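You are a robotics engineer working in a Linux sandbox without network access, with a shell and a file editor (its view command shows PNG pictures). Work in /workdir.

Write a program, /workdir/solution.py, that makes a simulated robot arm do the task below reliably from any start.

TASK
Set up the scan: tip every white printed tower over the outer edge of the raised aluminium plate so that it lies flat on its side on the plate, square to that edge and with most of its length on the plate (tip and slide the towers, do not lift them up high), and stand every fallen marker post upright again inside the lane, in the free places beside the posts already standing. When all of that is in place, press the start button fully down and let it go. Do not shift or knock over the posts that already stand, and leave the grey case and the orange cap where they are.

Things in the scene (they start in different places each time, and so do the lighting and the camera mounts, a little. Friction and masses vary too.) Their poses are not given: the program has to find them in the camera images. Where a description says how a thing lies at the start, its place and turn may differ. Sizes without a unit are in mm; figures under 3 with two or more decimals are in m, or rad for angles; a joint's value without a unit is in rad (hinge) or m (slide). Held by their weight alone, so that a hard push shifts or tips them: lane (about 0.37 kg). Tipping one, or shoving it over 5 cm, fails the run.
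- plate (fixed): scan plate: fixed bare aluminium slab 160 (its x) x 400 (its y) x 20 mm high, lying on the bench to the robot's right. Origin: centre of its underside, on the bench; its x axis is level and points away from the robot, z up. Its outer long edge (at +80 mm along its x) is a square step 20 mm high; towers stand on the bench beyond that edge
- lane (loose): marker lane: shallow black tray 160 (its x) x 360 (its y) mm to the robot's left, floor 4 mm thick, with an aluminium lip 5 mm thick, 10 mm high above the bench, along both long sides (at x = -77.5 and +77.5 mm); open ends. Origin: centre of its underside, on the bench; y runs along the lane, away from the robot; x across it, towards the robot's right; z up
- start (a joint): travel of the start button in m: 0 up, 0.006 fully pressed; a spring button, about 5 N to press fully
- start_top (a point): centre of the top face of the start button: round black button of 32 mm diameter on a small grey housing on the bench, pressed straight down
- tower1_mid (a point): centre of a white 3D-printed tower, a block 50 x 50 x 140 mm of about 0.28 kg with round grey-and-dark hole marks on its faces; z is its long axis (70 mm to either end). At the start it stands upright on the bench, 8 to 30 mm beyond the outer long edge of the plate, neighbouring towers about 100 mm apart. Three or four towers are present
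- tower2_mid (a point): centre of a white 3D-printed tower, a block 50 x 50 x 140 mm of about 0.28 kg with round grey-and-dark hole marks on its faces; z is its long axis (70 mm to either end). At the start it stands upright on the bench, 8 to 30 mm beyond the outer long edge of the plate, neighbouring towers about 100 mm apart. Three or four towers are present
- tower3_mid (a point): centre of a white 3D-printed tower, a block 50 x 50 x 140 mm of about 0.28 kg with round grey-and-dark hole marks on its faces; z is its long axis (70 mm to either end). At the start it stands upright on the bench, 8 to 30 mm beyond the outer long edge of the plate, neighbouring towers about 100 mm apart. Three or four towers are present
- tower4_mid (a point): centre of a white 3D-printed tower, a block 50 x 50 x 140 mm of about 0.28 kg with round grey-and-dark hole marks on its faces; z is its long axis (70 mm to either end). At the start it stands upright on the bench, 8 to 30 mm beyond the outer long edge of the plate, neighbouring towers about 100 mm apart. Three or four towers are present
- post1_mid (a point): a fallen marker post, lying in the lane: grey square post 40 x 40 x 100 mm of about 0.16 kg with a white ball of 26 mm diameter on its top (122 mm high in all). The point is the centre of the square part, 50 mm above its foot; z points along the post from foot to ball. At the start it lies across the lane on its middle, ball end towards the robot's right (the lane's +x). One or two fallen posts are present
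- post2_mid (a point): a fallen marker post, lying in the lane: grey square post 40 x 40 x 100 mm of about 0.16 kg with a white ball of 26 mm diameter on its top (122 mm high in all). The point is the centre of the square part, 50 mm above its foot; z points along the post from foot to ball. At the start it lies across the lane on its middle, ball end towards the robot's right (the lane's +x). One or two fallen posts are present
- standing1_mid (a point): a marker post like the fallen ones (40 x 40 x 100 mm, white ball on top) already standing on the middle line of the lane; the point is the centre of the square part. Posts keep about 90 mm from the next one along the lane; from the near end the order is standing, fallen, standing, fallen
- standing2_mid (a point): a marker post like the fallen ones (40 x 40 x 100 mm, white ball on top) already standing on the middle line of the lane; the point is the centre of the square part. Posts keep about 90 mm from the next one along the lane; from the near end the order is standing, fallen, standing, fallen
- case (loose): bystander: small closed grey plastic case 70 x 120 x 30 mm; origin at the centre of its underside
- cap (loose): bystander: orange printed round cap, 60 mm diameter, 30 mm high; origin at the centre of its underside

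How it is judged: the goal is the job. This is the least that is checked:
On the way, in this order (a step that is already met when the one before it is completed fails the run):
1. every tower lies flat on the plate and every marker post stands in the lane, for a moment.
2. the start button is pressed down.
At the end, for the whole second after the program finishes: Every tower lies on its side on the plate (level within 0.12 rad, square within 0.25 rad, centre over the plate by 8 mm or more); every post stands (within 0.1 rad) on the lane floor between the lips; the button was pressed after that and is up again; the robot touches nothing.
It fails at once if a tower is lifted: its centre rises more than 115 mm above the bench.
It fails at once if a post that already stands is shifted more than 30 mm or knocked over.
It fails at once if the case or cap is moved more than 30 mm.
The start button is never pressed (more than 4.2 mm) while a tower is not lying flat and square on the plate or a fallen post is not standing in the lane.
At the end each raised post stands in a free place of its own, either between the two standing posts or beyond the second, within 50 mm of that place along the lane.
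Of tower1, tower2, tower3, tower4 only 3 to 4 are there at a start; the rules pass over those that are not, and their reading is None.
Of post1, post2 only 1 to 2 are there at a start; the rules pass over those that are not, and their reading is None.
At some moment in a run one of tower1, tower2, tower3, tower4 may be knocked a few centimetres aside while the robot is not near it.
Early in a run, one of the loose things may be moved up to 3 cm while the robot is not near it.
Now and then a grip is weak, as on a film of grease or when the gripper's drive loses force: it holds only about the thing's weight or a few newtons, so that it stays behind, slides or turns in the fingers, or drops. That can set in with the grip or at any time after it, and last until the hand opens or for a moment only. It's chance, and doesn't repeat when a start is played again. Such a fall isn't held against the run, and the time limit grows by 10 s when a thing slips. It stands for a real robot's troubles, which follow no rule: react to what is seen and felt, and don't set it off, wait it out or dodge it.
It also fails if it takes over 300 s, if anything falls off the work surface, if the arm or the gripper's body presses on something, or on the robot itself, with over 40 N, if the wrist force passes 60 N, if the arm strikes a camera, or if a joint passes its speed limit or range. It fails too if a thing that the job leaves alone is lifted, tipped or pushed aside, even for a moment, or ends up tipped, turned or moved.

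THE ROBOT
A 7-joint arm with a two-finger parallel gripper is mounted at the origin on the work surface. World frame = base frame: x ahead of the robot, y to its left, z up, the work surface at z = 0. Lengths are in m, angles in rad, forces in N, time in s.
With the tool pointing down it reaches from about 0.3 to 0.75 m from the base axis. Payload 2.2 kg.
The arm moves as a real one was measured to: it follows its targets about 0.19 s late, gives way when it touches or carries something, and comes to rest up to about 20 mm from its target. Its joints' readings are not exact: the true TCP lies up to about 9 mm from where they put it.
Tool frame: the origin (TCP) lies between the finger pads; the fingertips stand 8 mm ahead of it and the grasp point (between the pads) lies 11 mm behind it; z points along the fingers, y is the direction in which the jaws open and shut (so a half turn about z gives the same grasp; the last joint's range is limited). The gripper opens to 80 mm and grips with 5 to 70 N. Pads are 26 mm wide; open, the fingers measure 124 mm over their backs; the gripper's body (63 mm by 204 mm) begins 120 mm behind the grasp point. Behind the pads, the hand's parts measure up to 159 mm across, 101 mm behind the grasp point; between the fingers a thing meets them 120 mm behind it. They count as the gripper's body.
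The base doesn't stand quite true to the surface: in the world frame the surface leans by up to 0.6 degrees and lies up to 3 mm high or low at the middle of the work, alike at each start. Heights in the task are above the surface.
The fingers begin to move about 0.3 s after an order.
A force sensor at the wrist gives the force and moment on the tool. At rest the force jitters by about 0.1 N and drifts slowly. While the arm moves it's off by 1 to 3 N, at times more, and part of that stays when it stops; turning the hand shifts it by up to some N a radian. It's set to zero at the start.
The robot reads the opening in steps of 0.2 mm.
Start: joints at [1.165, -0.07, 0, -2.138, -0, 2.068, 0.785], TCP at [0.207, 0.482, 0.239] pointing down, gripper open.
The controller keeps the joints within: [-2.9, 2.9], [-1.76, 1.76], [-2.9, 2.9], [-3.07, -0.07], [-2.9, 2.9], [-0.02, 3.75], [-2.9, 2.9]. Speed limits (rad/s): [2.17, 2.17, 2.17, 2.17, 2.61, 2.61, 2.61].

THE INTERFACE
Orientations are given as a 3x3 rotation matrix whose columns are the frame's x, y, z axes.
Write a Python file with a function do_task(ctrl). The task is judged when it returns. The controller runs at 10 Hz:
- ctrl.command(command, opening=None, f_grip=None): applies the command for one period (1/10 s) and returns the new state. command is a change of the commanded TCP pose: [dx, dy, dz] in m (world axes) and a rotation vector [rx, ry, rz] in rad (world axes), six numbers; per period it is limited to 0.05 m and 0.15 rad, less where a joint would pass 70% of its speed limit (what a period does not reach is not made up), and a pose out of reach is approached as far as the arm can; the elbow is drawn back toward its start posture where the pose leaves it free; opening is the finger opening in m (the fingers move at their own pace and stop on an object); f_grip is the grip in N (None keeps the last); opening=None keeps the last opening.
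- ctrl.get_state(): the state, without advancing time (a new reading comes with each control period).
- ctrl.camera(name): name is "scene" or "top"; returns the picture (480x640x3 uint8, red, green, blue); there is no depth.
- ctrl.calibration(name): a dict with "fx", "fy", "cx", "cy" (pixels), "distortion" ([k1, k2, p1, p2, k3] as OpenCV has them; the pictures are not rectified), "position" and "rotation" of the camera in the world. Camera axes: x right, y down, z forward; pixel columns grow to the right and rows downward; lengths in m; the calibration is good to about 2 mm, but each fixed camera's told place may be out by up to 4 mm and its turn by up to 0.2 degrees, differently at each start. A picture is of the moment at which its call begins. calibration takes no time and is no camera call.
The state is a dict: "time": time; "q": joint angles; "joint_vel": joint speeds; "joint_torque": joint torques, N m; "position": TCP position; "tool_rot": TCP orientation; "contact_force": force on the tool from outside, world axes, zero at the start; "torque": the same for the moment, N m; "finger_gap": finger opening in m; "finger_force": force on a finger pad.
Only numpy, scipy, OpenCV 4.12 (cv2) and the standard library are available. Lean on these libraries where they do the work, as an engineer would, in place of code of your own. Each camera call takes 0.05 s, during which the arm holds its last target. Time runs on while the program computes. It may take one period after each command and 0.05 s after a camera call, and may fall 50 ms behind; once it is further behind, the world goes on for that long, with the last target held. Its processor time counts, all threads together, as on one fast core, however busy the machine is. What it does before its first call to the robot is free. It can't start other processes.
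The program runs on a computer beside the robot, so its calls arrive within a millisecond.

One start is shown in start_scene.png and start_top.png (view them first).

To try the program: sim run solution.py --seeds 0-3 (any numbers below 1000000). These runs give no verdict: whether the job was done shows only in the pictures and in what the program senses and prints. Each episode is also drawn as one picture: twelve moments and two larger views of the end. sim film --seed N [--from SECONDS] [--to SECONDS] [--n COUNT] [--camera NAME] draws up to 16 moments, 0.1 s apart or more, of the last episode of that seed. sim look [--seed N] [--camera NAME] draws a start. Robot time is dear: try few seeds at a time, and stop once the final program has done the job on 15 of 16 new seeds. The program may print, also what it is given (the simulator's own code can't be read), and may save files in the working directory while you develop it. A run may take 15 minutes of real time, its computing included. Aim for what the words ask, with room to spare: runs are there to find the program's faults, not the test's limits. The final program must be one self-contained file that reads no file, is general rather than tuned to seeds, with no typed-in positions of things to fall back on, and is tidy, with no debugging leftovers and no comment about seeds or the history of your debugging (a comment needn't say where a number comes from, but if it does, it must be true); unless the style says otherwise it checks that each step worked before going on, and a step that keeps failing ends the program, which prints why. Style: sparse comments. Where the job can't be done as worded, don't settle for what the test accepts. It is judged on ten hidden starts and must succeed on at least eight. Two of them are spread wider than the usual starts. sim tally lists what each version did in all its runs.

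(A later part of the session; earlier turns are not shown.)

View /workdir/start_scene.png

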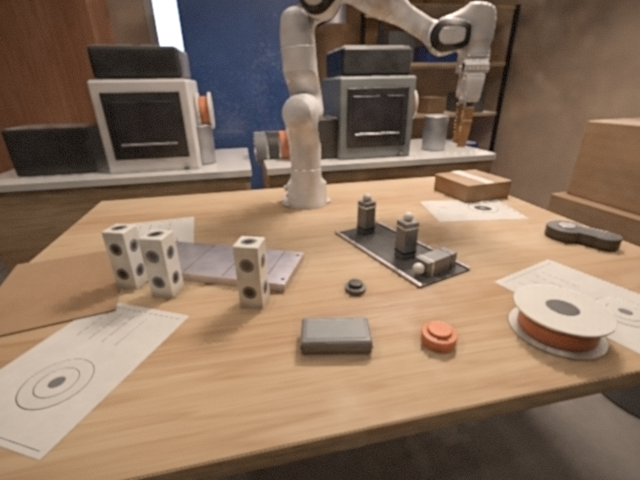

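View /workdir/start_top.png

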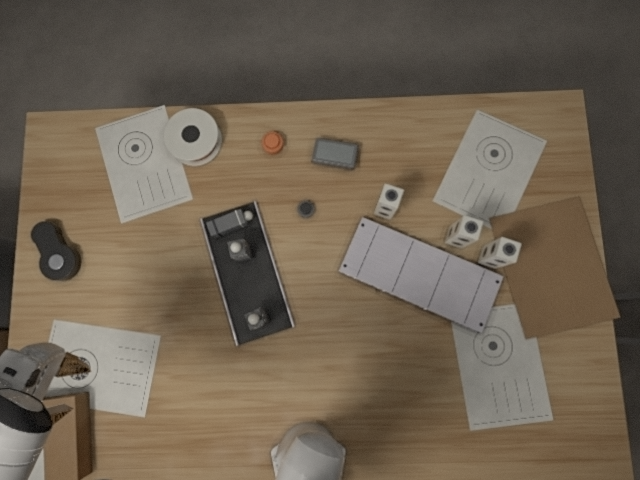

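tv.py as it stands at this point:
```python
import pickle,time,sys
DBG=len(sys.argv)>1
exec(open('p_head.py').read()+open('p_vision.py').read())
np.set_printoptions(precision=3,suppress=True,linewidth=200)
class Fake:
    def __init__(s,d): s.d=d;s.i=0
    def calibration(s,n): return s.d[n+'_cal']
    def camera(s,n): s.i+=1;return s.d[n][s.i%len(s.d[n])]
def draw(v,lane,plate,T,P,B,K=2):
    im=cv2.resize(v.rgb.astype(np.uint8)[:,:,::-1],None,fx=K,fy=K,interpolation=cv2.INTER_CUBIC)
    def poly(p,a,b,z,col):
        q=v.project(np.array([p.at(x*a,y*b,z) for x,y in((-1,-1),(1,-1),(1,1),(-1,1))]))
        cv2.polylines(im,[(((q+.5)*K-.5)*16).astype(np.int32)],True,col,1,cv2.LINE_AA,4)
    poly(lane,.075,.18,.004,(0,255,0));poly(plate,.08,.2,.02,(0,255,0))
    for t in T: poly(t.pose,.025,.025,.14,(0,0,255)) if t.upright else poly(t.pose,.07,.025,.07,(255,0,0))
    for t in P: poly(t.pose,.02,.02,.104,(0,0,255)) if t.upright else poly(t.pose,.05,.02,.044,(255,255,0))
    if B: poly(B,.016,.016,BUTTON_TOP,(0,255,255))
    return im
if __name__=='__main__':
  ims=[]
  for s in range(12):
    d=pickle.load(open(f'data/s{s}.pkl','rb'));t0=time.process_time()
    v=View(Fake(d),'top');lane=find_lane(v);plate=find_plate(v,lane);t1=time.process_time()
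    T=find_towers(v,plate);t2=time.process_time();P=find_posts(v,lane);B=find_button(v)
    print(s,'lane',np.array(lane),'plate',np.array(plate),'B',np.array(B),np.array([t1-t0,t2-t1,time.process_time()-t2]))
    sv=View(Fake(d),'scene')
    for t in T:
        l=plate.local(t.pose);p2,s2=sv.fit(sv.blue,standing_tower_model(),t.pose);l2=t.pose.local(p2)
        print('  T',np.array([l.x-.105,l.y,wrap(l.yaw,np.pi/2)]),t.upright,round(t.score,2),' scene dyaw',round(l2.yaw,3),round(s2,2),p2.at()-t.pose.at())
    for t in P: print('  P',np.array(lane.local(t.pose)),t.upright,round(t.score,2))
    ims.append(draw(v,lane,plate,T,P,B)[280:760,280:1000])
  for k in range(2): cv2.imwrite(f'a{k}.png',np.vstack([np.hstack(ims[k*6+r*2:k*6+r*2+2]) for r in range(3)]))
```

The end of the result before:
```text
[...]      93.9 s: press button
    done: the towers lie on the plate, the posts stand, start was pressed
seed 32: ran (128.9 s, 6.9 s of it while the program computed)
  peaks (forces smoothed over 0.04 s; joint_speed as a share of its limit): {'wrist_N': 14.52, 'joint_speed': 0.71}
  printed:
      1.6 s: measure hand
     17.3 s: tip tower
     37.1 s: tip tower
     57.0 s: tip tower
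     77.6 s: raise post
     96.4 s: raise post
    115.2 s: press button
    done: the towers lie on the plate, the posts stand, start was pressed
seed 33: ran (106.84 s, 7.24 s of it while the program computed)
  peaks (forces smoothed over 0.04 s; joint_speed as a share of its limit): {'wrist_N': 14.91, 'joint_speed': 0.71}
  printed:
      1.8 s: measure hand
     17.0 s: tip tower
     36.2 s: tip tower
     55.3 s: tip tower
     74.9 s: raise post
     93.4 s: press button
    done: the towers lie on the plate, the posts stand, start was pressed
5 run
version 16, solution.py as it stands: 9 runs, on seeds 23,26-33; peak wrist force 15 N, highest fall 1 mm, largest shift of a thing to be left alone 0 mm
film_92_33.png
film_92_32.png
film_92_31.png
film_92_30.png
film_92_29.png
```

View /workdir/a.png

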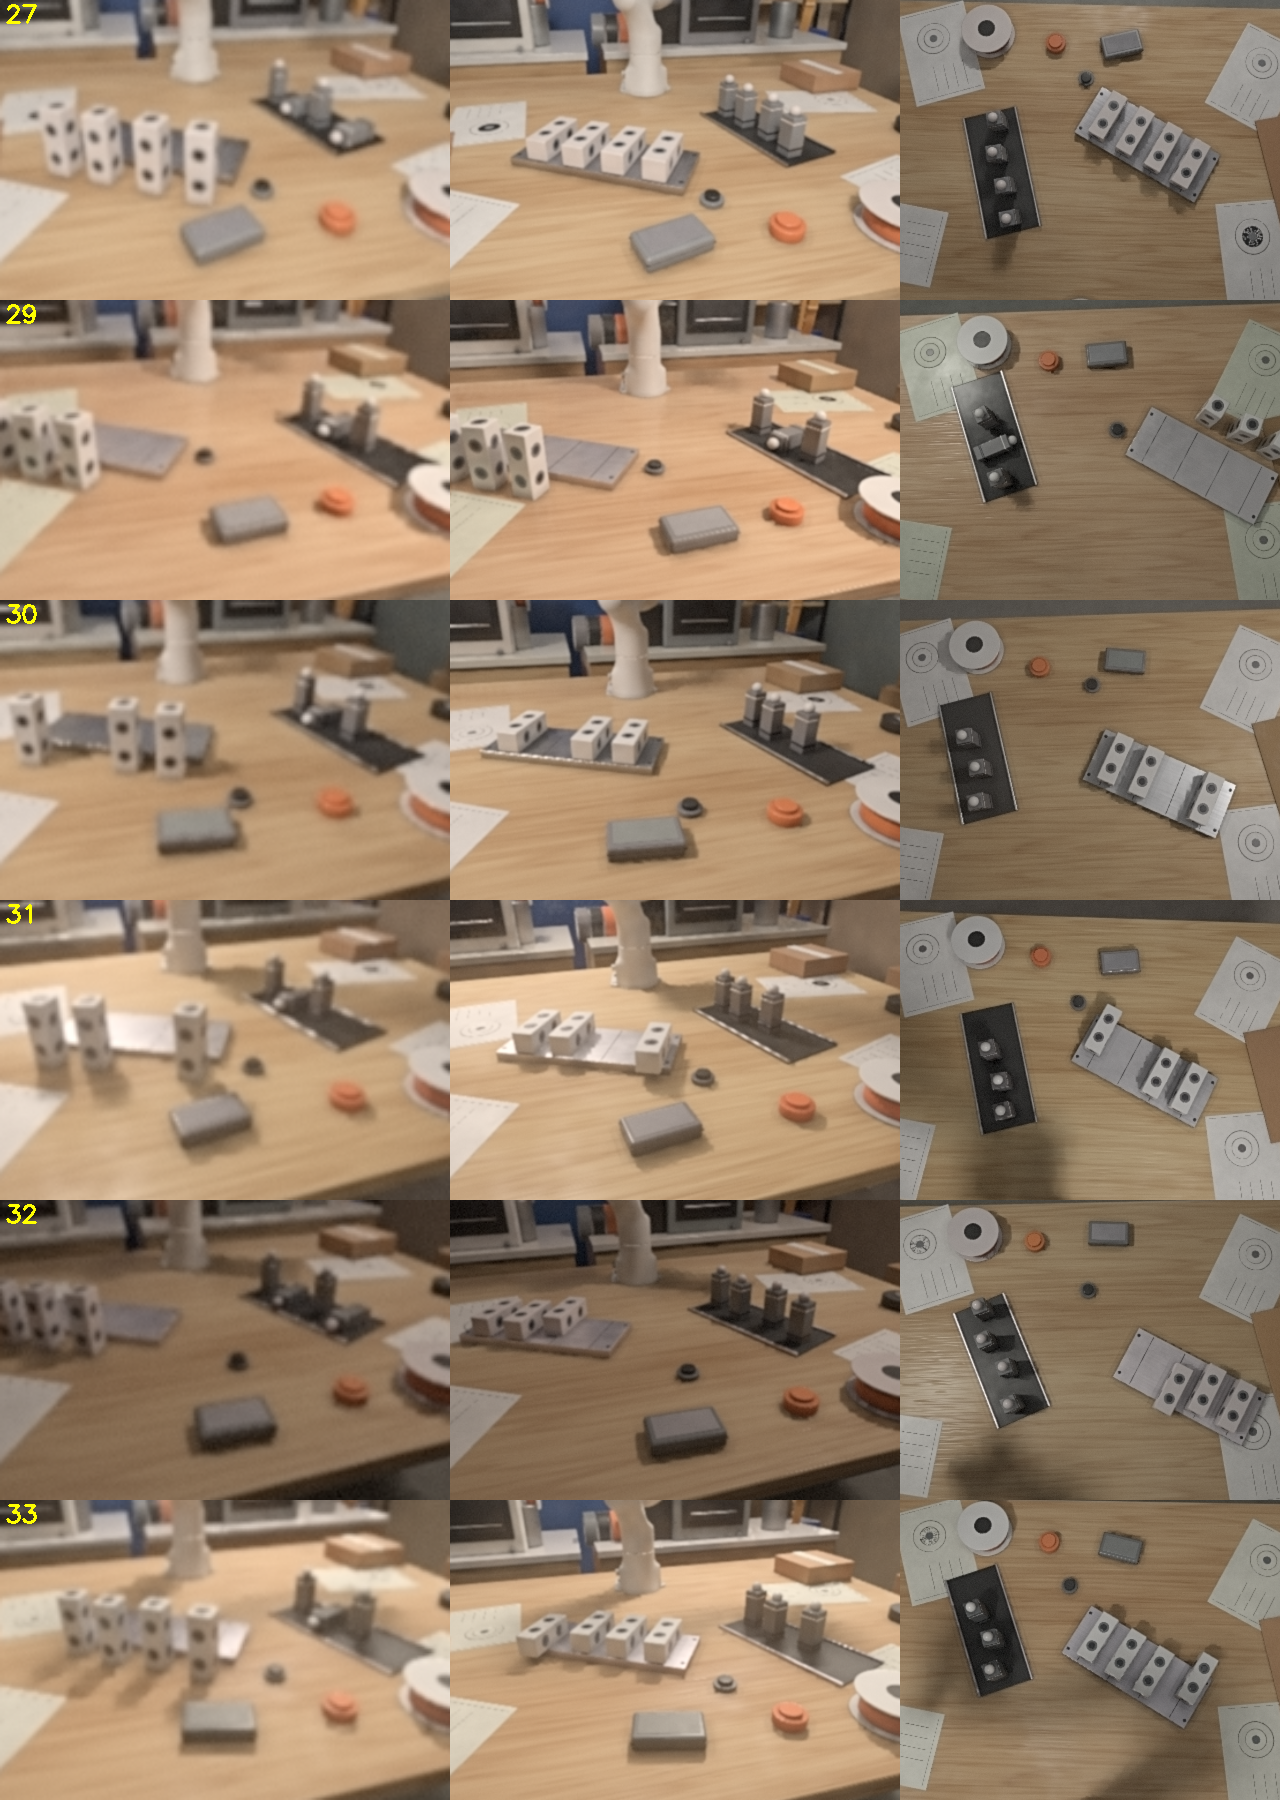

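```bash
cd /workdir && ls *.py; cat snap.py 2>/dev/null; cat tall.py; sed -n 1,15p tv.py; grep -n "DBG" p_vision.py
```

```text
an1.py
dev.py
ends.py
exp1.py
f1.py
f2.py
fing.py
grab.py
hv.py
ident.py
kin.py
lg.py
p_dev.py
p_head.py
p_motion.py
p_task.py
p_vision.py
plant.py
pv.py
rect.py
sheet.py
solution.py
t3.py
t4.py
t5.py
tall.py
tex.py
tm.py
tm2.py
tm3.py
tv.py
x2.py
zoom.py
import sys,glob,io,contextlib,re
files=sorted(glob.glob('runs/*.pkl'))
exec(open('tv.py').read().split("if __name__")[0]);DBG=2;READ=[];BALLS=[];BUT=[];RAT=[]
cv2.setNumThreads(1)
def one(a):
    f,k=a;d=pickle.load(open(f,'rb'));o=io.StringIO();BALLS.clear();BUT.clear();RAT.clear();t0=time.process_time()
    if k is None: v=View(Fake(d),'top')
    else: m=d['marks'][k];v=View(Fake({**d,'top':[p[2] for p in d['pics'] if p[0]=='top' and p[1]['time']<m[0]][-2:]}),'top')
    with contextlib.redirect_stdout(o):
      try:
        lane=find_lane(v);plate=find_plate(v,lane) if k is None else Pose(*m[2])
        T=find_towers(v,plate);P=find_posts(v,lane,3 if k is None else 4);B=find_button(v) if k in (None,0) else None
      except Retry as e: return f'{f} {e}',None
    rej=[r for r in READ if not any(r is t for t in T)]
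    free=[r for r in rej if all(np.linalg.norm(r.pose.at()-t.pose.at())>.09 for t in T)]
    mx=lambda L:max([r.score for r in L],default=0)
    fr=[(p,l) for p,l in BALLS if all(np.linalg.norm(p.pose.at()-q.pose.at())>.035 for q in P)]
    s='%s %s %.1fs T %s free %.2f | P %s rej likely %.2f other %.2f | B %s'%(f[5:-4],k,time.process_time()-t0,''.join('UL'[not t.upright] for t in T),mx(free),' '.join('%s%.2f'%('UL'[not t.upright],t.score) for t in P),mx([p for p,l in fr if l]),mx([p for p,l in fr if not l]),sorted(BUT)[::-1][:2])
    s+=' ratio %.2f'%min(RAT,default=9)
    if B is not None and k==0: s+=str(np.array(B))
    return s,draw(v,lane,plate,T,P,B,1)[130:380,130:510] if k is None else None
if __name__=='__main__':
    from multiprocessing import Pool
    jobs=[(f,None) for f in sorted(glob.glob('data/s*.pkl'))]
    if len(sys.argv)>1: jobs=[(f,k) for f in files for k in range(0,len(pickle.load(open(f,'rb'))['marks']),2)]
    R=Pool(4).map(one,jobs)
    for s,_ in R:print(s)
    I=[i for _,i in R if i is not None]
    while len(I)%30:I.append(I[0]*0)
    for k in range(len(I)//30):cv2.imwrite(f'a{k}.png',np.vstack([np.hstack(I[k*30+r*5:k*30+r*5+5]) for r in range(6)]))
import pickle,time,sys
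DBG=len(sys.argv)>1
exec(open('p_head.py').read()+open('p_vision.py').read())
np.set_printoptions(precision=3,suppress=True,linewidth=200)
class Fake:
    def __init__(s,d): s.d=d;s.i=0
    def calibration(s,n): return s.d[n+'_cal']
    def camera(s,n): s.i+=1;return s.d[n][s.i%len(s.d[n])]
def draw(v,lane,plate,T,P,B,K=2):
    im=cv2.resize(v.rgb.astype(np.uint8)[:,:,::-1],None,fx=K,fy=K,interpolation=cv2.INTER_CUBIC)
    def poly(p,a,b,z,col):
        q=v.project(np.array([p.at(x*a,y*b,z) for x,y in((-1,-1),(1,-1),(1,1),(-1,1))]))
        cv2.polylines(im,[(((q+.5)*K-.5)*16).astype(np.int32)],True,col,1,cv2.LINE_AA,4)
    poly(lane,.075,.18,.004,(0,255,0));poly(plate,.08,.2,.02,(0,255,0))
    for t in T: poly(t.pose,.025,.025,.14,(0,0,255)) if t.upright else poly(t.pose,.07,.025,.07,(255,0,0))
249:        if DBG and score > .6 and DBG > 1: print('   lying', roll, np.array(plate.local(pose)), round(score, 2))
272:            if DBG and score > .4 and DBG > 1: print('   standing', np.array(plate.local(pose)), round(score, 2))
275:    if DBG and DBG > 1: READ[:] = [r[0] for r in readings]
297:        if DBG and DBG > 1: BALLS.append((Thing(pose, False, score), across_middle)) if white > 1.15 * body else 0
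333:        if DBG and DBG > 1: BUT.append((round(score, 2), round(float(housing / bench), 2)))
365:    if DBG: print('   hand', shift, match.max() / np.abs(edges).sum())
380:    if DBG: print('   moved', np.array(np.unravel_index(match.argmax(), match.shape)) - pad, match.max())
```

```bash
cd /workdir && cat grab.py; ls data | head -80 | tr '\n' ' '
```

```text
import numpy as np, cv2, pickle, os, time
def do_task(ctrl):
    d={}
    for n in ('top','scene'):
        d[n]=[ctrl.camera(n) for _ in range(3)]
        d[n+'_cal']=ctrl.calibration(n)
    d['state']=ctrl.get_state()
    pickle.dump(d,open('last.pkl','wb'))
e0.pkl e1.pkl s0.pkl s1.pkl s10.pkl s100.pkl s101.pkl s102.pkl s103.pkl s104.pkl s105.pkl s106.pkl s107.pkl s108.pkl s109.pkl s11.pkl s110.pkl s111.pkl s112.pkl s113.pkl s114.pkl s115.pkl s116.pkl s117.pkl s118.pkl s119.pkl s120.pkl s121.pkl s122.pkl s123.pkl s124.pkl s125.pkl s126.pkl s127.pkl s128.pkl s129.pkl s130.pkl s131.pkl s132.pkl s133.pkl s134.pkl s135.pkl s136.pkl s137.pkl s138.pkl s139.pkl s2.pkl s3.pkl s4.pkl s5.pkl s6.pkl s7.pkl s8.pkl s9.pkl
```

```bash
cd /workdir && for s in 29 32 26; do sim run grab.py --seeds $s >/dev/null; mv last.pkl data/s$s.pkl; done; cat > t6.py <<'E'
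import sys
S=sys.argv[1:]
exec(open('tv.py').read().split("if __name__")[0]);DBG=False
ims=[]
for s in S:
    d=pickle.load(open(f'data/s{s}.pkl','rb'));v=View(Fake(d),'top');lane=find_lane(v)
    floor = np.median(v.sample(v.blue, np.array([[lane.at(x, y) for x, y in zip(*grid(0.06, 0.16, 0.02))]])))
    image = floor + v.greyness() * (v.blue - floor)
    print(s,'floor',floor)
    for spot in v.spots(image, LANE_FLOOR + BALL_HEIGHT, 0.016, lambda u, v: in_disc(u, v, 0.012), 0.25):
        l=lane.local(Pose(*spot[:2],0))
        if abs(l.x)<.04 and abs(l.y)<.2:
            model = standing_post_model(spot - v.eye)
            pose, score = v.fit(v.blue, model, (*spot[:2], 0), swing=0)
            seen, shade = v.sample(v.blue, pose.at() + model[0].points[None])[0], model[0].shade
            print('  ',np.array(l),'br %.0f'%v.sample(image, spot[None, None])[0, 0],'score %.2f ratio %.2f'%(score,np.median(seen[shade == 1])/np.percentile(seen[shade == 0], 85)))
    u,w=v.project(lane.at()).astype(int)
    ims.append(cv2.resize(np.clip(v.rgb[w-80:w+70,u-50:u+50,::-1]*1.3,0,255).astype(np.uint8),None,fx=5,fy=5,interpolation=cv2.INTER_CUBIC))
cv2.imwrite('a.png',np.hstack(ims))
E
python3 t6.py 29 32 26
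```

View /workdir/a.png

```text
29 floor 68.76758
   [-0.007 -0.136  1.274] br 162 score 0.93 ratio 1.75
   [0.001 0.043 1.274] br 165 score 0.85 ratio 1.37
   [-0.017 -0.014  1.274] br 73 score 0.73 ratio 1.04
   [-0.031  0.144  1.274] br 167 score 0.70 ratio 1.05
   [-0.015  0.114  1.274] br 146 score 0.66 ratio 1.02
   [ 0.019 -0.163  1.274] br 70 score 0.59 ratio 1.01
   [-0.004 -0.056  1.274] br 106 score 0.40 ratio 1.01
   [0.009 0.144 1.274] br 159 score 0.69 ratio 1.12
   [-0.023  0.182  1.274] br 181 score 0.68 ratio 1.04
   [-0.026 -0.055  1.274] br 107 score 0.29 ratio 1.00
   [-0.025 -0.071  1.274] br 104 score 0.49 ratio 1.00
   [0.028 0.195 1.274] br 170 score 0.54 ratio 1.01
   [-0.026  0.08   1.274] br 138 score 0.62 ratio 1.02
   [0.023 0.014 1.274] br 61 score 0.70 ratio 1.54
   [-0.026  0.048  1.274] br 118 score 0.50 ratio 1.01
   [-0.008  0.014  1.274] br 87 score 0.47 ratio 1.06
32 floor 69.79492
   [-0.014  0.052  1.182] br 157 score 0.91 ratio 1.44
   [-0.012 -0.133  1.182] br 160 score 0.89 ratio 1.44
   [-0.028 -0.007  1.182] br 85 score 0.61 ratio 1.01
   [-0.02  -0.049  1.182] br 124 score 0.44 ratio 1.02
   [-0.026  0.109  1.182] br 112 score 0.54 ratio 1.02
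   [-0.023  0.124  1.182] br 107 score 0.31 ratio 0.98
   [0.009 0.186 1.182] br 151 score 0.73 ratio 1.15
   [ 0.031 -0.099  1.182] br 77 score 0.60 ratio 1.04
   [ 0.004 -0.046  1.182] br 113 score 0.41 ratio 1.00
   [-0.002  0.105  1.182] br 106 score 0.53 ratio 1.03
   [0.001 0.121 1.182] br 103 score 0.28 ratio 0.97
   [ 0.011 -0.013  1.182] br 79 score 0.40 ratio 1.00
   [-0.03  -0.097  1.182] br 88 score 0.68 ratio 1.06
   [-0.027 -0.17   1.182] br 77 score 0.38 ratio 0.98
   [ 0.016 -0.151  1.182] br 50 score 0.48 ratio 1.03
   [ 0.025 -0.194  1.182] br 70 score 0.38 ratio 0.99
   [0.02  0.103 1.182] br 103 score 0.48 ratio 1.00
   [0.023 0.118 1.182] br 104 score 0.19 ratio 0.98
   [0.034 0.153 1.182] br 70 score 0.54 ratio 1.02
   [0.011 0.152 1.182] br 70 score 0.54 ratio 1.02
   [-0.038  0.192  1.182] br 149 score 0.51 ratio 0.98
   [-0.016  0.189  1.182] br 150 score 0.50 ratio 0.99
   [0.011 0.032 1.182] br 83 score 0.53 ratio 1.42
   [-0.015 -0.197  1.182] br 70 score 0.47 ratio 0.98
   [-0.034 -0.196  1.182] br 70 score 0.48 ratio 0.98
26 floor 47.929688
   [-0.009  0.052  1.327] br 117 score 0.97 ratio 1.97
   [ 0.001 -0.133  1.327] br 178 score 0.95 ratio 1.70
   [0.016 0.027 1.327] br 62 score 0.73 ratio 1.14
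   [-0.021 -0.06   1.327] br 88 score 0.42 ratio 0.99
   [ 0.007 -0.06   1.327] br 86 score 0.54 ratio 1.02
   [ 0.002 -0.004  1.327] br 41 score 0.61 ratio 1.06
   [-0.02  -0.041  1.327] br 86 score 0.33 ratio 0.98
   [-0.019 -0.001  1.327] br 41 score 0.45 ratio 0.99
   [-0.002  0.127  1.327] br 73 score 0.40 ratio 1.01
   [-0.004  0.196  1.327] br 129 score 0.57 ratio 1.02
   [ 0.005 -0.041  1.327] br 82 score 0.34 ratio 0.97
   [-0.024  0.127  1.327] br 75 score 0.32 ratio 1.02
   [-0.     0.111  1.327] br 71 score 0.56 ratio 1.00
   [-0.02  -0.091  1.327] br 51 score 0.44 ratio 1.00
   [ 0.033 -0.005  1.327] br 38 score 0.44 ratio 1.01
   [ 0.03  -0.041  1.327] br 83 score 0.31 ratio 0.99
   [-0.023 -0.18   1.327] br 48 score 0.44 ratio 1.01
   [0.025 0.198 1.327] br 125 score 0.50 ratio 1.00
   [ 0.01  -0.182  1.327] br 48 score 0.40 ratio 1.00
   [ 0.028 -0.06   1.327] br 86 score 0.40 ratio 1.00
   [0.023 0.13  1.327] br 74 score 0.35 ratio 0.99
   [0.017 0.181 1.327] br 121 score 0.49 ratio 0.99
   [-0.033  0.178  1.327] br 118 score 0.46 ratio 0.97
   [ 0.002 -0.093  1.327] br 49 score 0.40 ratio 0.94
   [ 0.028 -0.146  1.327] br 56 score 0.43 ratio 1.08
```

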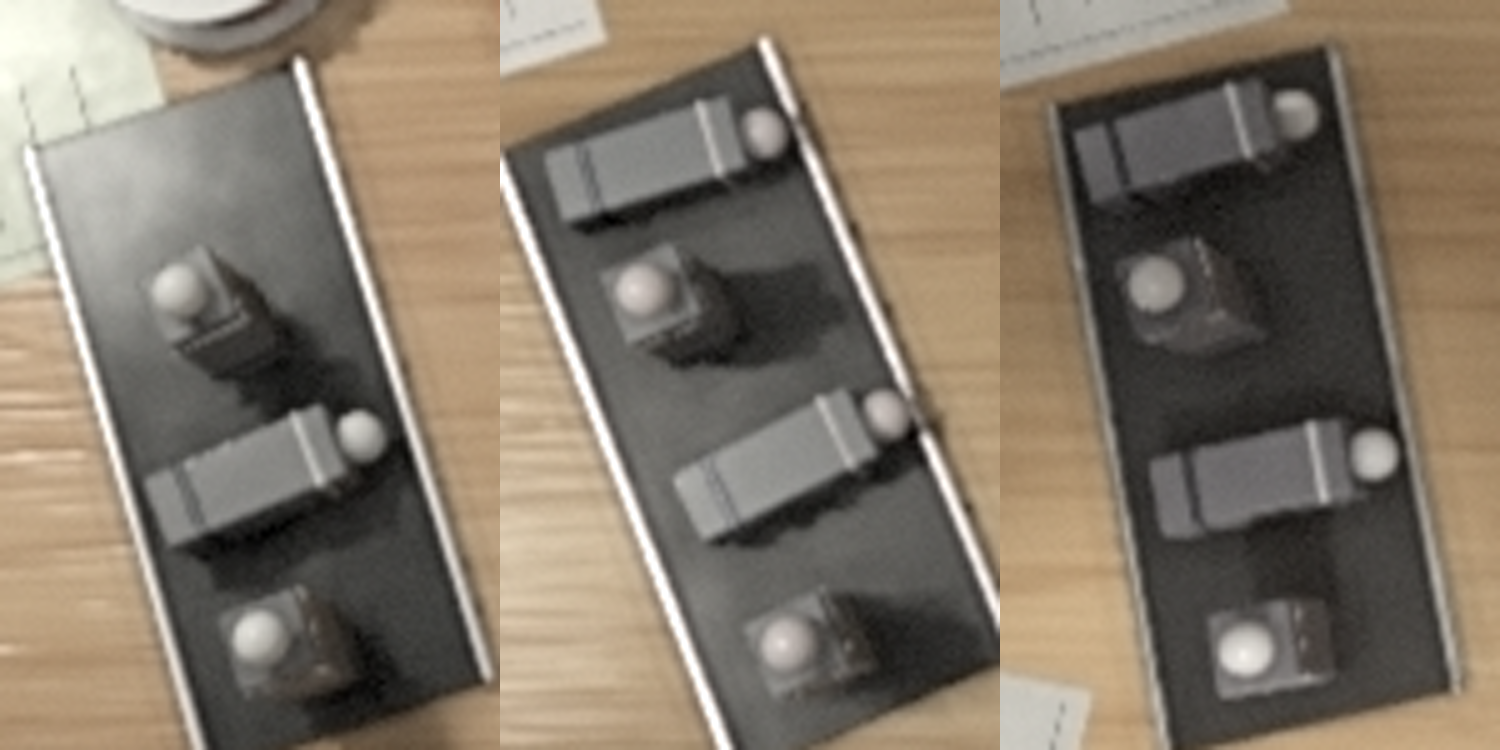

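```bash
cd /workdir && cat > t7.py <<'E'
import sys,glob
S=sys.argv[1:]
exec(open('tv.py').read().split("if __name__")[0]);DBG=False
for s in S:
    d=pickle.load(open(f'data/s{s}.pkl','rb'));v=View(Fake(d),'top');lane=find_lane(v)
    print(s,[('U' if p.upright else 'L',np.array(lane.local(p.pose)),round(p.score,2)) for p in find_posts(v,lane,3)])
E
python3 t7.py 29 32; sed -n 285,325p p_vision.py
```

```text
29 [('U', array([-0.006, -0.137,  1.274]), 0.93), ('L', array([-0.005, -0.045,  0.085]), 0.86), ('L', array([ 0.017,  0.115, -2.221]), 0.73)]
32 [('U', array([-0.011, -0.132,  1.182]), 0.89), ('L', array([ 0.003, -0.04 ,  0.061]), 0.75), ('U', array([-0.012,  0.053,  1.182]), 0.91), ('L', array([ 0.001,  0.134, -0.089]), 0.85)]
    """Either side may be left out of the match, as it can be seen against something bright."""
    guesses = [ball.place(0, 0, yaw).place(POST_LENGTH / 2 - BALL_HEIGHT, 0) for yaw in np.arange(0, 6.3, 0.1)]
    fits = []
    for margins in ((0.011, 0.011), (0.011, -0.003), (-0.003, 0.011)):
        model = lying_post_model(*margins)
        if view.score(image, model, guesses).max() < 0.5:
            continue
        pose, score = view.fit(image, model, guesses, swing=0.05)
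        score -= 0.04 * (min(margins) < 0)
        white, body = (np.median(view.sample(image, p + 0.006 * RING))
                       for p in (ball.at(z=LANE_FLOOR + POST_HALF), pose.at(z=LANE_FLOOR + 2 * POST_HALF)))
        across_middle = np.all(np.abs(lane.local(pose)) < (0.025, 0.17, 0.35))
        if DBG and DBG > 1: BALLS.append((Thing(pose, False, score), across_middle)) if white > 1.15 * body else 0
        if score > (0.64 if across_middle else 0.73 if white > 1.15 * body else 0.81):
            fits.append(Thing(pose, False, score))
    return max(fits, key=lambda fit: fit.score, default=None)


def fit_standing_post(view, spot):
    model = standing_post_model(spot - view.eye)
    pose, score = view.fit(view.blue, model, (*spot[:2], 0), swing=0)
    seen, shade = view.sample(view.blue, pose.at() + model[0].points[None])[0], model[0].shade
    stands_out = np.median(seen[shade == 1]) > 1.2 * np.percentile(seen[shade == 0], 85)
    return Thing(pose, True, score) if stands_out and score > 0.75 else None


def find_posts(view, lane, expected):
    """Posts by their white balls, in order along the lane. A lying one's x points to its ball."""
    floor = np.median(view.sample(view.blue, np.array([[lane.at(x, y) for x, y in zip(*grid(0.06, 0.16, 0.02))]])))
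    image = floor + view.greyness() * (view.blue - floor)  # the bench made as dark as the lane
    posts = []
    for spot in view.spots(image, LANE_FLOOR + BALL_HEIGHT, 0.016, lambda u, v: in_disc(u, v, 0.012), 0.25):
        ball = Pose(*view.along_ray(spot, LANE_FLOOR + POST_HALF)[:2], 0)
        near = np.all(np.abs(lane.local(ball)[:2]) < (0.19, 0.27))
        if near and view.sample(image, spot[None, None])[0, 0] > 1.4 * floor:
            posts.append(fit_lying_post(view, image, lane, ball) or fit_standing_post(view, spot))
    posts = distinct(filter(None, posts), 0.035)
    fallen = [p for p in posts if not p.upright][:2]
    standing = [p for p in posts if p.upright][:max(2, expected - len(fallen))]
    return sorted(fallen + standing, key=lambda p: lane.local(p.pose).y)
```

```bash
cd /workdir && cat > grab2.py <<'E'
import pickle
def do_task(ctrl):
    d={'top':[ctrl.camera('top') for _ in range(2)],'scene':[ctrl.camera('scene')],'state':ctrl.get_state()}
    for n in ('top','scene'): d[n+'_cal']=ctrl.calibration(n)
    k=int(abs(d['top_cal']['position'][0])*1e7)
    pickle.dump(d,open(f'data/sx{k}.pkl','wb')); print(k)
E
time sim run grab2.py --seeds 200-299 > grab2.log; ls data | wc -l; OMP_NUM_THREADS=1 python3 tall.py > tall.log; awk '{print}' tall.log | cut -c1-170 | grep sx | head -120
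```

```text
157
sx3065810 None 1.6s T UUU free 0.55 | P U0.95 L0.94 U0.96 L0.87 rej likely 0.00 other 0.54 | B [(0.95, 0.6), (0.66, 1.03)] ratio 9.00
sx3066316 None 1.8s T UUUU free 0.48 | P U0.97 L0.93 U0.98 rej likely 0.00 other 0.58 | B [(0.93, 0.61), (0.58, 1.45)] ratio 9.00
sx3072519 None 1.3s T UUU free 0.60 | P U0.95 L0.94 U0.94 L0.93 rej likely 0.00 other 0.58 | B [(0.98, 0.68), (0.6, 0.99)] ratio 9.00
sx3073008 None 1.2s T UUUU free 0.47 | P U0.91 U0.96 L0.91 rej likely 0.00 other 0.60 | B [(0.98, 0.63), (0.62, 1.44)] ratio 9.00
sx3076469 None 1.1s T UUU free 0.56 | P U0.94 L0.94 U0.94 L0.88 rej likely 0.00 other 0.52 | B [(0.98, 0.62), (0.62, 1.12)] ratio 9.00
sx3082096 None 1.9s T UUUU free 0.57 | P U0.98 L0.92 U0.98 rej likely 0.00 other 0.57 | B [(0.95, 0.62), (0.61, 1.06)] ratio 9.00
sx3083971 None 1.3s T UUUU free 0.60 | P U0.92 L0.88 U0.87 rej likely 0.00 other 0.69 | B [(0.99, 0.64), (0.63, 1.24)] ratio 9.00
sx3086548 None 1.2s T UUU free 0.54 | P U0.91 U0.94 L0.90 rej likely 0.00 other 0.72 | B [(0.93, 0.56), (0.6, 1.31)] ratio 9.00
sx3100439 None 2.0s T UUUU free 0.52 | P U0.96 L0.89 U0.94 rej likely 0.00 other 0.54 | B [(0.98, 0.61), (0.57, 1.42)] ratio 9.00
sx3101400 None 1.4s T UUUU free 0.53 | P U0.94 U0.92 L0.93 rej likely 0.00 other 0.59 | B [(0.96, 0.61), (0.61, 1.23)] ratio 9.00
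sx3102275 None 1.5s T UUU free 0.57 | P U0.92 L0.94 U0.93 rej likely 0.00 other 0.57 | B [(0.99, 0.65), (0.6, 1.14)] ratio 9.00
sx3109500 None 1.8s T UUUU free 0.56 | P U0.96 U0.93 L0.89 rej likely 0.00 other 0.60 | B [(0.94, 0.54), (0.64, 1.03)] ratio 9.00
sx3111786 None 2.0s T UUUU free 0.60 | P U0.97 U0.98 L0.90 rej likely 0.00 other 0.56 | B [(0.92, 0.57), (0.59, 1.22)] ratio 9.00
sx3112518 None 1.3s T UUUU free 0.58 | P U0.96 L0.95 U0.95 rej likely 0.00 other 0.57 | B [(0.91, 0.6), (0.57, 1.17)] ratio 9.00
sx3114874 None 1.3s T UUUU free 0.49 | P U0.96 U0.97 L0.95 rej likely 0.00 other 0.58 | B [(0.94, 0.71), (0.68, 1.01)] ratio 9.00
sx3121015 None 1.8s T UUU free 0.59 | P U0.97 U0.97 L0.92 rej likely 0.00 other 0.56 | B [(0.94, 0.58), (0.58, 1.14)] ratio 9.00
sx3126100 None 2.0s T UUU free 0.60 | P U0.94 L0.92 U0.92 L0.90 rej likely 0.00 other 0.55 | B [(0.97, 0.63), (0.58, 1.18)] ratio 9.00
sx3133929 None 1.7s T UUU free 0.52 | P U0.97 L0.94 U0.97 L0.87 rej likely 0.00 other 0.56 | B [(0.98, 0.71), (0.58, 1.17)] ratio 9.00
sx3136688 None 1.6s T UUU free 0.47 | P U0.97 L0.94 U0.97 L0.91 rej likely 0.00 other 0.59 | B [(0.91, 0.61), (0.61, 1.47)] ratio 9.00
sx3140264 None 1.7s T UUUU free 0.43 | P U0.92 L0.78 U0.91 L0.78 rej likely 0.00 other 0.61 | B [(0.97, 0.63), (0.67, 1.02)] ratio 9.00
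sx3140940 None 1.6s T UUU free 0.57 | P U0.92 L0.93 U0.92 rej likely 0.49 other 0.54 | B [(0.99, 0.66), (0.58, 1.2)] ratio 9.00
sx3151849 None 1.6s T UUUU free 0.44 | P U0.97 L0.90 U0.98 L0.84 rej likely 0.00 other 0.58 | B [(0.93, 0.57), (0.59, 1.46)] ratio 9.00
sx3158144 None 1.1s T UUU free 0.60 | P U0.95 L0.94 U0.93 L0.89 rej likely 0.00 other 0.56 | B [(0.98, 0.73), (0.63, 1.17)] ratio 9.00
sx3169701 None 1.4s T UUUU free 0.71 | P U0.97 L0.95 U0.98 L0.93 rej likely 0.00 other 0.56 | B [(0.99, 0.66), (0.63, 1.02)] ratio 9.00
sx3179263 None 1.3s T UUU free 0.53 | P U0.98 L0.94 U0.98 rej likely 0.00 other 0.58 | B [(0.78, 0.63), (0.56, 1.14)] ratio 9.00
sx3185023 None 1.3s T UUUU free 0.49 | P U0.92 L0.86 U0.89 L0.68 rej likely 0.00 other 0.60 | B [(0.98, 0.57), (0.58, 1.02)] ratio 9.00
sx3196172 None 0.9s T UUUU free 0.48 | P U0.98 L0.94 U0.95 L0.96 rej likely 0.00 other 0.55 | B [(0.89, 0.7), (0.6, 1.2)] ratio 9.00
sx3196753 None 1.2s T UUU free 0.54 | P U0.97 L0.93 U0.98 L0.91 rej likely 0.00 other 0.56 | B [(0.95, 0.73), (0.59, 1.26)] ratio 9.00
sx3197379 None 1.0s T UUU free 0.55 | P U0.89 U0.88 L0.85 rej likely 0.00 other 0.64 | B [(0.98, 0.6), (0.6, 1.43)] ratio 9.00
sx3203944 None 1.5s T UUUU free 0.50 | P U0.92 L0.86 U0.90 L0.77 rej likely 0.00 other 0.53 | B [(0.94, 0.51), (0.57, 1.15)] ratio 9.00
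sx3204785 None 2.0s T UUUU free 0.56 | P U0.98 U0.96 L0.92 rej likely 0.00 other 0.56 | B [(0.88, 0.67), (0.58, 1.26)] ratio 9.00
sx3206590 None 1.7s T UUUU free 0.47 | P U0.98 L0.95 U0.98 L0.93 rej likely 0.00 other 0.58 | B [(0.97, 0.58), (0.59, 1.37)] ratio 9.00
sx3207101 None 1.3s T UUUU free 0.41 | P U0.90 L0.86 U0.88 L0.73 rej likely 0.00 other 0.61 | B [(0.95, 0.64), (0.74, 1.02)] ratio 9.00
sx3215347 None 1.9s T UUU free 0.55 | P U0.95 L0.88 U0.91 L0.94 rej likely 0.00 other 0.61 | B [(0.98, 0.62), (0.57, 1.15)] ratio 9.00
sx3215756 None 1.5s T UUUU free 0.58 | P U0.91 U0.97 L0.90 rej likely 0.00 other 0.58 | B [(0.91, 0.65), (0.63, 1.19)] ratio 9.00
sx3219721 None 1.1s T UUUU free 0.57 | P U0.92 U0.91 L0.92 rej likely 0.00 other 0.59 | B [(0.96, 0.67), (0.59, 1.34)] ratio 9.00
sx3221329 None 1.6s T UUUU free 0.49 | P U0.94 L0.92 U0.92 L0.94 rej likely 0.00 other 0.71 | B [(0.91, 0.65), (0.62, 0.81)] ratio 9.00
sx3226698 None 1.3s T UUU free 0.57 | P U0.98 L0.93 U0.98 rej likely 0.00 other 0.58 | B [(0.96, 0.58), (0.58, 1.05)] ratio 9.00
sx3230530 None 1.6s T UUUU free 0.57 | P U0.97 L0.94 U0.98 rej likely 0.00 other 0.56 | B [(0.89, 0.66), (0.64, 1.2)] ratio 9.00
sx3234849 None 1.3s T UUU free 0.49 | P U0.98 L0.95 U0.98 rej likely 0.00 other 0.58 | B [(0.98, 0.6), (0.59, 0.84)] ratio 9.00
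sx3254837 None 1.5s T UUU free 0.47 | P U0.92 L0.89 U0.91 L0.90 rej likely 0.00 other 0.54 | B [(0.95, 0.61), (0.58, 1.18)] ratio 9.00
sx3254987 None 2.0s T UUU free 0.56 | P U0.97 L0.93 U0.97 L0.89 rej likely 0.00 other 0.61 | B [(0.96, 0.61), (0.61, 1.32)] ratio 9.00
sx3255921 None 1.6s T UUUU free 0.49 | P U0.96 L0.95 U0.97 L0.91 rej likely 0.00 other 0.54 | B [(0.98, 0.6), (0.6, 1.55)] ratio 9.00
sx3259827 None 1.5s T UUU free 0.59 | P U0.97 L0.94 U0.98 L0.87 rej likely 0.00 other 0.56 | B [(0.89, 0.66), (0.59, 1.79)] ratio 9.00
sx3260373 None 1.6s T UUU free 0.60 | P U0.95 L0.95 U0.94 L0.94 rej likely 0.00 other 0.55 | B [(0.91, 0.66), (0.62, 1.1)] ratio 9.00
sx3260708 None 1.5s T UUU free 0.54 | P U0.98 L0.93 U0.98 L0.93 rej likely 0.00 other 0.57 | B [(0.93, 0.55), (0.59, 1.34)] ratio 9.00
sx3262437 None 1.0s T UUU free 0.57 | P U0.94 U0.89 rej likely 0.00 other 0.57 | B [(0.97, 0.66), (0.62, 0.61)] ratio 9.00
sx3264239 None 1.4s T UUU free 0.60 | P U0.97 U0.98 L0.95 rej likely 0.00 other 0.55 | B [(0.88, 0.58), (0.59, 1.7)] ratio 9.00
sx3265382 None 1.3s T UUU free 0.58 | P U0.96 U0.97 L0.93 rej likely 0.00 other 0.59 | B [(0.98, 0.63), (0.61, 1.33)] ratio 9.00
sx3265561 None 1.5s T UUU free 0.54 | P U0.96 L0.92 U0.97 rej likely 0.00 other 0.54 | B [(0.97, 0.61), (0.6, 1.21)] ratio 9.00
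sx3266080 None 1.6s T UUU free 0.64 | P U0.96 U0.96 L0.88 rej likely 0.00 other 0.56 | B [(0.97, 0.6), (0.59, 1.39)] ratio 9.00
sx3268792 None 2.1s T UUUU free 0.49 | P U0.92 L0.93 U0.90 L0.92 rej likely 0.00 other 0.56 | B [(0.97, 0.75), (0.66, 1.52)] ratio 9.00
sx3269350 None 1.6s T UUU free 0.53 | P U0.94 L0.94 U0.93 L0.91 rej likely 0.00 other 0.56 | B [(0.92, 0.65), (0.59, 1.0)] ratio 9.00
sx3276767 None 1.8s T UUU free 0.39 | P U0.96 L0.91 U0.96 rej likely 0.00 other 0.56 | B [(0.98, 0.63), (0.58, 1.4)] ratio 9.00
sx3283777 None 1.8s T UUUU free 0.43 | P U0.97 U0.97 L0.93 rej likely 0.00 other 0.57 | B [(0.97, 0.63), (0.59, 1.49)] ratio 9.00
sx3292115 None 1.1s T UUU free 0.00 | P U0.95 U0.94 L0.93 rej likely 0.00 other 0.56 | B [(0.96, 0.63), (0.61, 1.18)] ratio 9.00
sx3293213 None 1.5s T UUUU free 0.60 | P U0.93 U0.92 L0.82 rej likely 0.00 other 0.58 | B [(0.99, 0.61), (0.67, 1.05)] ratio 9.00
sx3297231 None 1.3s T UUU free 0.51 | P U0.92 L0.89 U0.91 L0.87 rej likely 0.00 other 0.54 | B [(0.97, 0.54), (0.6, 1.23)] ratio 9.00
sx3301042 None 1.7s T UUUU free 0.55 | P U0.94 U0.95 L0.94 rej likely 0.00 other 0.60 | B [(0.9, 0.63), (0.61, 1.38)] ratio 9.00
sx3306714 None 1.3s T UUUU free 0.57 | P U0.95 U0.94 L0.94 rej likely 0.00 other 0.55 | B [(0.99, 0.57), (0.63, 0.83)] ratio 9.00
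sx3327257 None 2.1s T UUUU free 0.70 | P U0.98 L0.87 U0.95 L0.87 rej likely 0.00 other 0.55 | B [(0.98, 0.65), (0.6, 1.07)] ratio 9.00
sx3330070 None 1.7s T UUUU free 0.43 | P U0.96 L0.93 U0.92 L0.94 rej likely 0.00 other 0.54 | B [(0.96, 0.62), (0.65, 0.83)] ratio 9.00
sx3332705 None 1.6s T UUU free 0.51 | P U0.97 U0.97 L0.95 rej likely 0.00 other 0.57 | B [(0.93, 0.66), (0.61, 0.57)] ratio 9.00
sx3341957 None 1.9s T UUUU free 0.61 | P U0.92 U0.90 rej likely 0.62 other 0.59 | B [(0.99, 0.68), (0.58, 1.23)] ratio 9.00
sx3343047 None 1.9s T UUUU free 0.55 | P U0.96 L0.90 U0.93 L0.83 rej likely 0.00 other 0.63 | B [(0.95, 0.64), (0.61, 1.58)] ratio 9.00
sx3345345 None 2.1s T UUUU free 0.42 | P U0.96 L0.95 U0.94 L0.94 rej likely 0.00 other 0.59 | B [(0.93, 0.62), (0.62, 0.97)] ratio 9.00
sx3345893 None 1.6s T UUUU free 0.55 | P U0.92 U0.89 L0.73 rej likely 0.00 other 0.64 | B [(0.97, 0.6), (0.58, 1.28)] ratio 9.00
sx3346358 None 1.5s T UUU free 0.71 | P U0.95 L0.95 U0.98 L0.95 rej likely 0.00 other 0.53 | B [(0.98, 0.67), (0.59, 1.15)] ratio 9.00
sx3357786 None 2.1s T UUUU free 0.46 | P U0.97 L0.95 U0.96 L0.89 rej likely 0.00 other 0.56 | B [(0.94, 0.61), (0.6, 1.32)] ratio 9.00
sx3365588 None 1.8s T UUU free 0.56 | P U0.92 L0.86 U0.90 L0.73 rej likely 0.00 other 0.53 | B [(0.98, 0.57), (0.59, 1.22)] ratio 9.00
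sx3374892 None 1.6s T UUU free 0.55 | P U0.94 U0.93 L0.90 rej likely 0.00 other 0.65 | B [(0.94, 0.57), (0.6, 0.93)] ratio 9.00
sx3378531 None 1.7s T UUU free 0.49 | P U0.97 L0.93 U0.95 L0.88 rej likely 0.00 other 0.58 | B [(0.97, 0.52), (0.59, 1.2)] ratio 9.00
sx3381004 None 1.9s T UUU free 0.56 | P U0.97 L0.93 U0.96 L0.93 rej likely 0.00 other 0.57 | B [(0.96, 0.6), (0.61, 1.06)] ratio 9.00
sx3386049 None 2.0s T UUUU free 0.50 | P U0.91 L0.90 U0.90 L0.90 rej likely 0.00 other 0.54 | B [(0.93, 0.68), (0.58, 1.38)] ratio 9.00
sx3392007 None 1.9s T UUUU free 0.53 | P U0.93 L0.89 U0.91 L0.87 rej likely 0.00 other 0.54 | B [(0.99, 0.61), (0.58, 1.39)] ratio 9.00
sx3395908 None 1.6s T UUUU free 0.49 | P U0.97 L0.91 U0.97 L0.92 rej likely 0.00 other 0.56 | B [(0.99, 0.73), (0.61, 1.41)] ratio 9.00
sx3397195 None 2.1s T UUU free 0.58 | P U0.96 U0.93 L0.89 rej likely 0.00 other 0.57 | B [(1.0, 0.69), (0.78, 1.05)] ratio 9.00
sx3397643 None 1.3s T UUUU free 0.57 | P U0.97 L0.95 U0.97 rej likely 0.00 other 0.58 | B [(0.93, 0.72), (0.55, 1.61)] ratio 9.00
sx3403171 None 1.4s T UUU free 0.62 | P U0.95 U0.94 L0.87 rej likely 0.00 other 0.57 | B [(0.99, 0.62), (0.61, 1.31)] ratio 9.00
sx3405951 None 2.1s T UUUU free 0.42 | P U0.89 L0.90 U0.88 L0.88 rej likely 0.00 other 0.55 | B [(0.99, 0.63), (0.59, 1.13)] ratio 9.00
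sx3416651 None 1.7s T UUU free 0.57 | P U0.97 L0.92 U0.95 L0.93 rej likely 0.00 other 0.57 | B [(0.89, 0.67), (0.61, 1.41)] ratio 9.00
sx3417337 None 2.1s T UUU free 0.56 | P U0.95 L0.95 U0.96 L0.94 rej likely 0.00 other 0.55 | B [(0.98, 0.59), (0.6, 1.07)] ratio 9.00
sx3423094 None 1.8s T UUU free 0.57 | P U0.96 L0.92 U0.95 L0.95 rej likely 0.00 other 0.55 | B [(0.93, 0.63), (0.61, 0.87)] ratio 9.00
sx3424845 None 1.6s T UUU free 0.53 | P U0.95 L0.92 U0.94 rej likely 0.00 other 0.56 | B [(0.91, 0.66), (0.6, 1.25)] ratio 9.00
sx3425147 None 1.7s T UUUU free 0.55 | P U0.90 L0.82 U0.86 L0.77 rej likely 0.00 other 0.55 | B [(0.98, 0.63), (0.59, 1.26)] ratio 9.00
sx3433836 None 1.5s T UUU free 0.58 | P U0.95 L0.91 U0.94 rej likely 0.00 other 0.54 | B [(0.99, 0.66), (0.63, 0.98)] ratio 9.00
sx3435757 None 1.9s T UUU free 0.65 | P U0.97 L0.89 U0.97 L0.94 rej likely 0.00 other 0.55 | B [(0.97, 0.66), (0.62, 1.21)] ratio 9.00
sx3437825 None 1.8s T UUU free 0.59 | P U0.95 L0.95 U0.95 L0.92 rej likely 0.00 other 0.56 | B [(0.98, 0.68), (0.64, 0.89)] ratio 9.00
sx3439370 None 1.6s T UUU free 0.57 | P U0.92 L0.80 U0.92 rej likely 0.00 other 0.56 | B [(0.96, 0.59), (0.7, 1.02)] ratio 9.00
sx3442030 None 1.9s T UUUU free 0.45 | P U0.96 L0.93 U0.98 L0.88 rej likely 0.00 other 0.55 | B [(0.97, 0.62), (0.58, 1.04)] ratio 9.00
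sx3446831 None 1.6s T UUUU free 0.52 | P U0.94 L0.93 U0.91 L0.79 rej likely 0.00 other 0.58 | B [(0.98, 0.59), (0.56, 1.47)] ratio 9.00
sx3449130 None 1.2s T UUU free 0.53 | P U0.91 L0.89 U0.91 rej likely 0.00 other 0.56 | B [(0.95, 0.59), (0.61, 1.15)] ratio 9.00
sx3450945 None 2.4s T UUU free 0.59 | P U0.93 L0.91 U0.97 L0.87 rej likely 0.00 other 0.53 | B [(0.94, 0.56), (0.58, 1.24)] ratio 9.00
sx3451596 None 2.0s T UUU free 0.57 | P U0.98 L0.95 U0.99 L0.93 rej likely 0.00 other 0.55 | B [(0.94, 0.57), (0.59, 1.31)] ratio 9.00
sx3454145 None 2.0s T UUU free 0.57 | P U0.98 L0.92 U0.97 rej likely 0.00 other 0.52 | B [(0.97, 0.62), (0.59, 1.39)] ratio 9.00
sx3457339 None 1.9s T UUUU free 0.56 | P U0.96 L0.95 U0.97 rej likely 0.00 other 0.58 | B [(0.97, 0.72), (0.63, 1.09)] ratio 9.00
sx3459134 None 1.8s T UUUU free 0.58 | P U0.92 L0.88 U0.92 rej likely 0.00 other 0.56 | B [(0.96, 0.69), (0.62, 1.16)] ratio 9.00
sx3461168 None 1.3s T UUU free 0.53 | P U0.95 U0.96 L0.94 rej likely 0.00 other 0.57 | B [(0.89, 0.71), (0.58, 1.03)] ratio 9.00
sx3467555 None 1.9s T UUUU free 0.55 | P U0.96 L0.94 U0.95 rej likely 0.00 other 0.55 | B [(0.98, 0.61), (0.6, 1.12)] ratio 9.00
sx3480765 None 1.5s T UUUU free 0.57 | P U0.96 L0.93 U0.93 rej likely 0.00 other 0.57 | B [(0.98, 0.53), (0.59, 0.99)] ratio 9.00

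real	1m24.401s
user	0m0.037s
sys	0m0.004s
```

```bash
cd /workdir && cat > t8.py <<'E'
import sys
S=sys.argv[1:]
exec(open('tv.py').read().split("if __name__")[0]);DBG=False
ims=[]
for s in S:
    d=pickle.load(open(f'data/s{s}.pkl','rb'));v=View(Fake(d),'top');lane=find_lane(v)
    u,w=v.project(lane.at()).astype(int)
    im=cv2.resize(np.clip(v.rgb[w-85:w+70,u-50:u+50,::-1]*1.2,0,255).astype(np.uint8),None,fx=4,fy=4,interpolation=cv2.INTER_CUBIC)
    q=(v.project(box_corners(lane,*LANE_HALF,0.006))[[1,3,7,5]]-[u-50,w-85]+.5)*4
    for p in q: cv2.circle(im,tuple(map(int,p)),3,(0,255,0),-1)
    cv2.putText(im,s,(3,15),0,.5,(0,255,255));ims.append(im)
while len(ims)%4: ims.append(ims[0]*0)
cv2.imwrite('a.png',np.vstack([np.hstack(ims[i:i+4]) for i in range(0,len(ims),4)]))
E
python3 t8.py x3262437 x3341957 x3185023 x3345893 x3365588 x3207101 x3086548 x3221329
```

View /workdir/a.png

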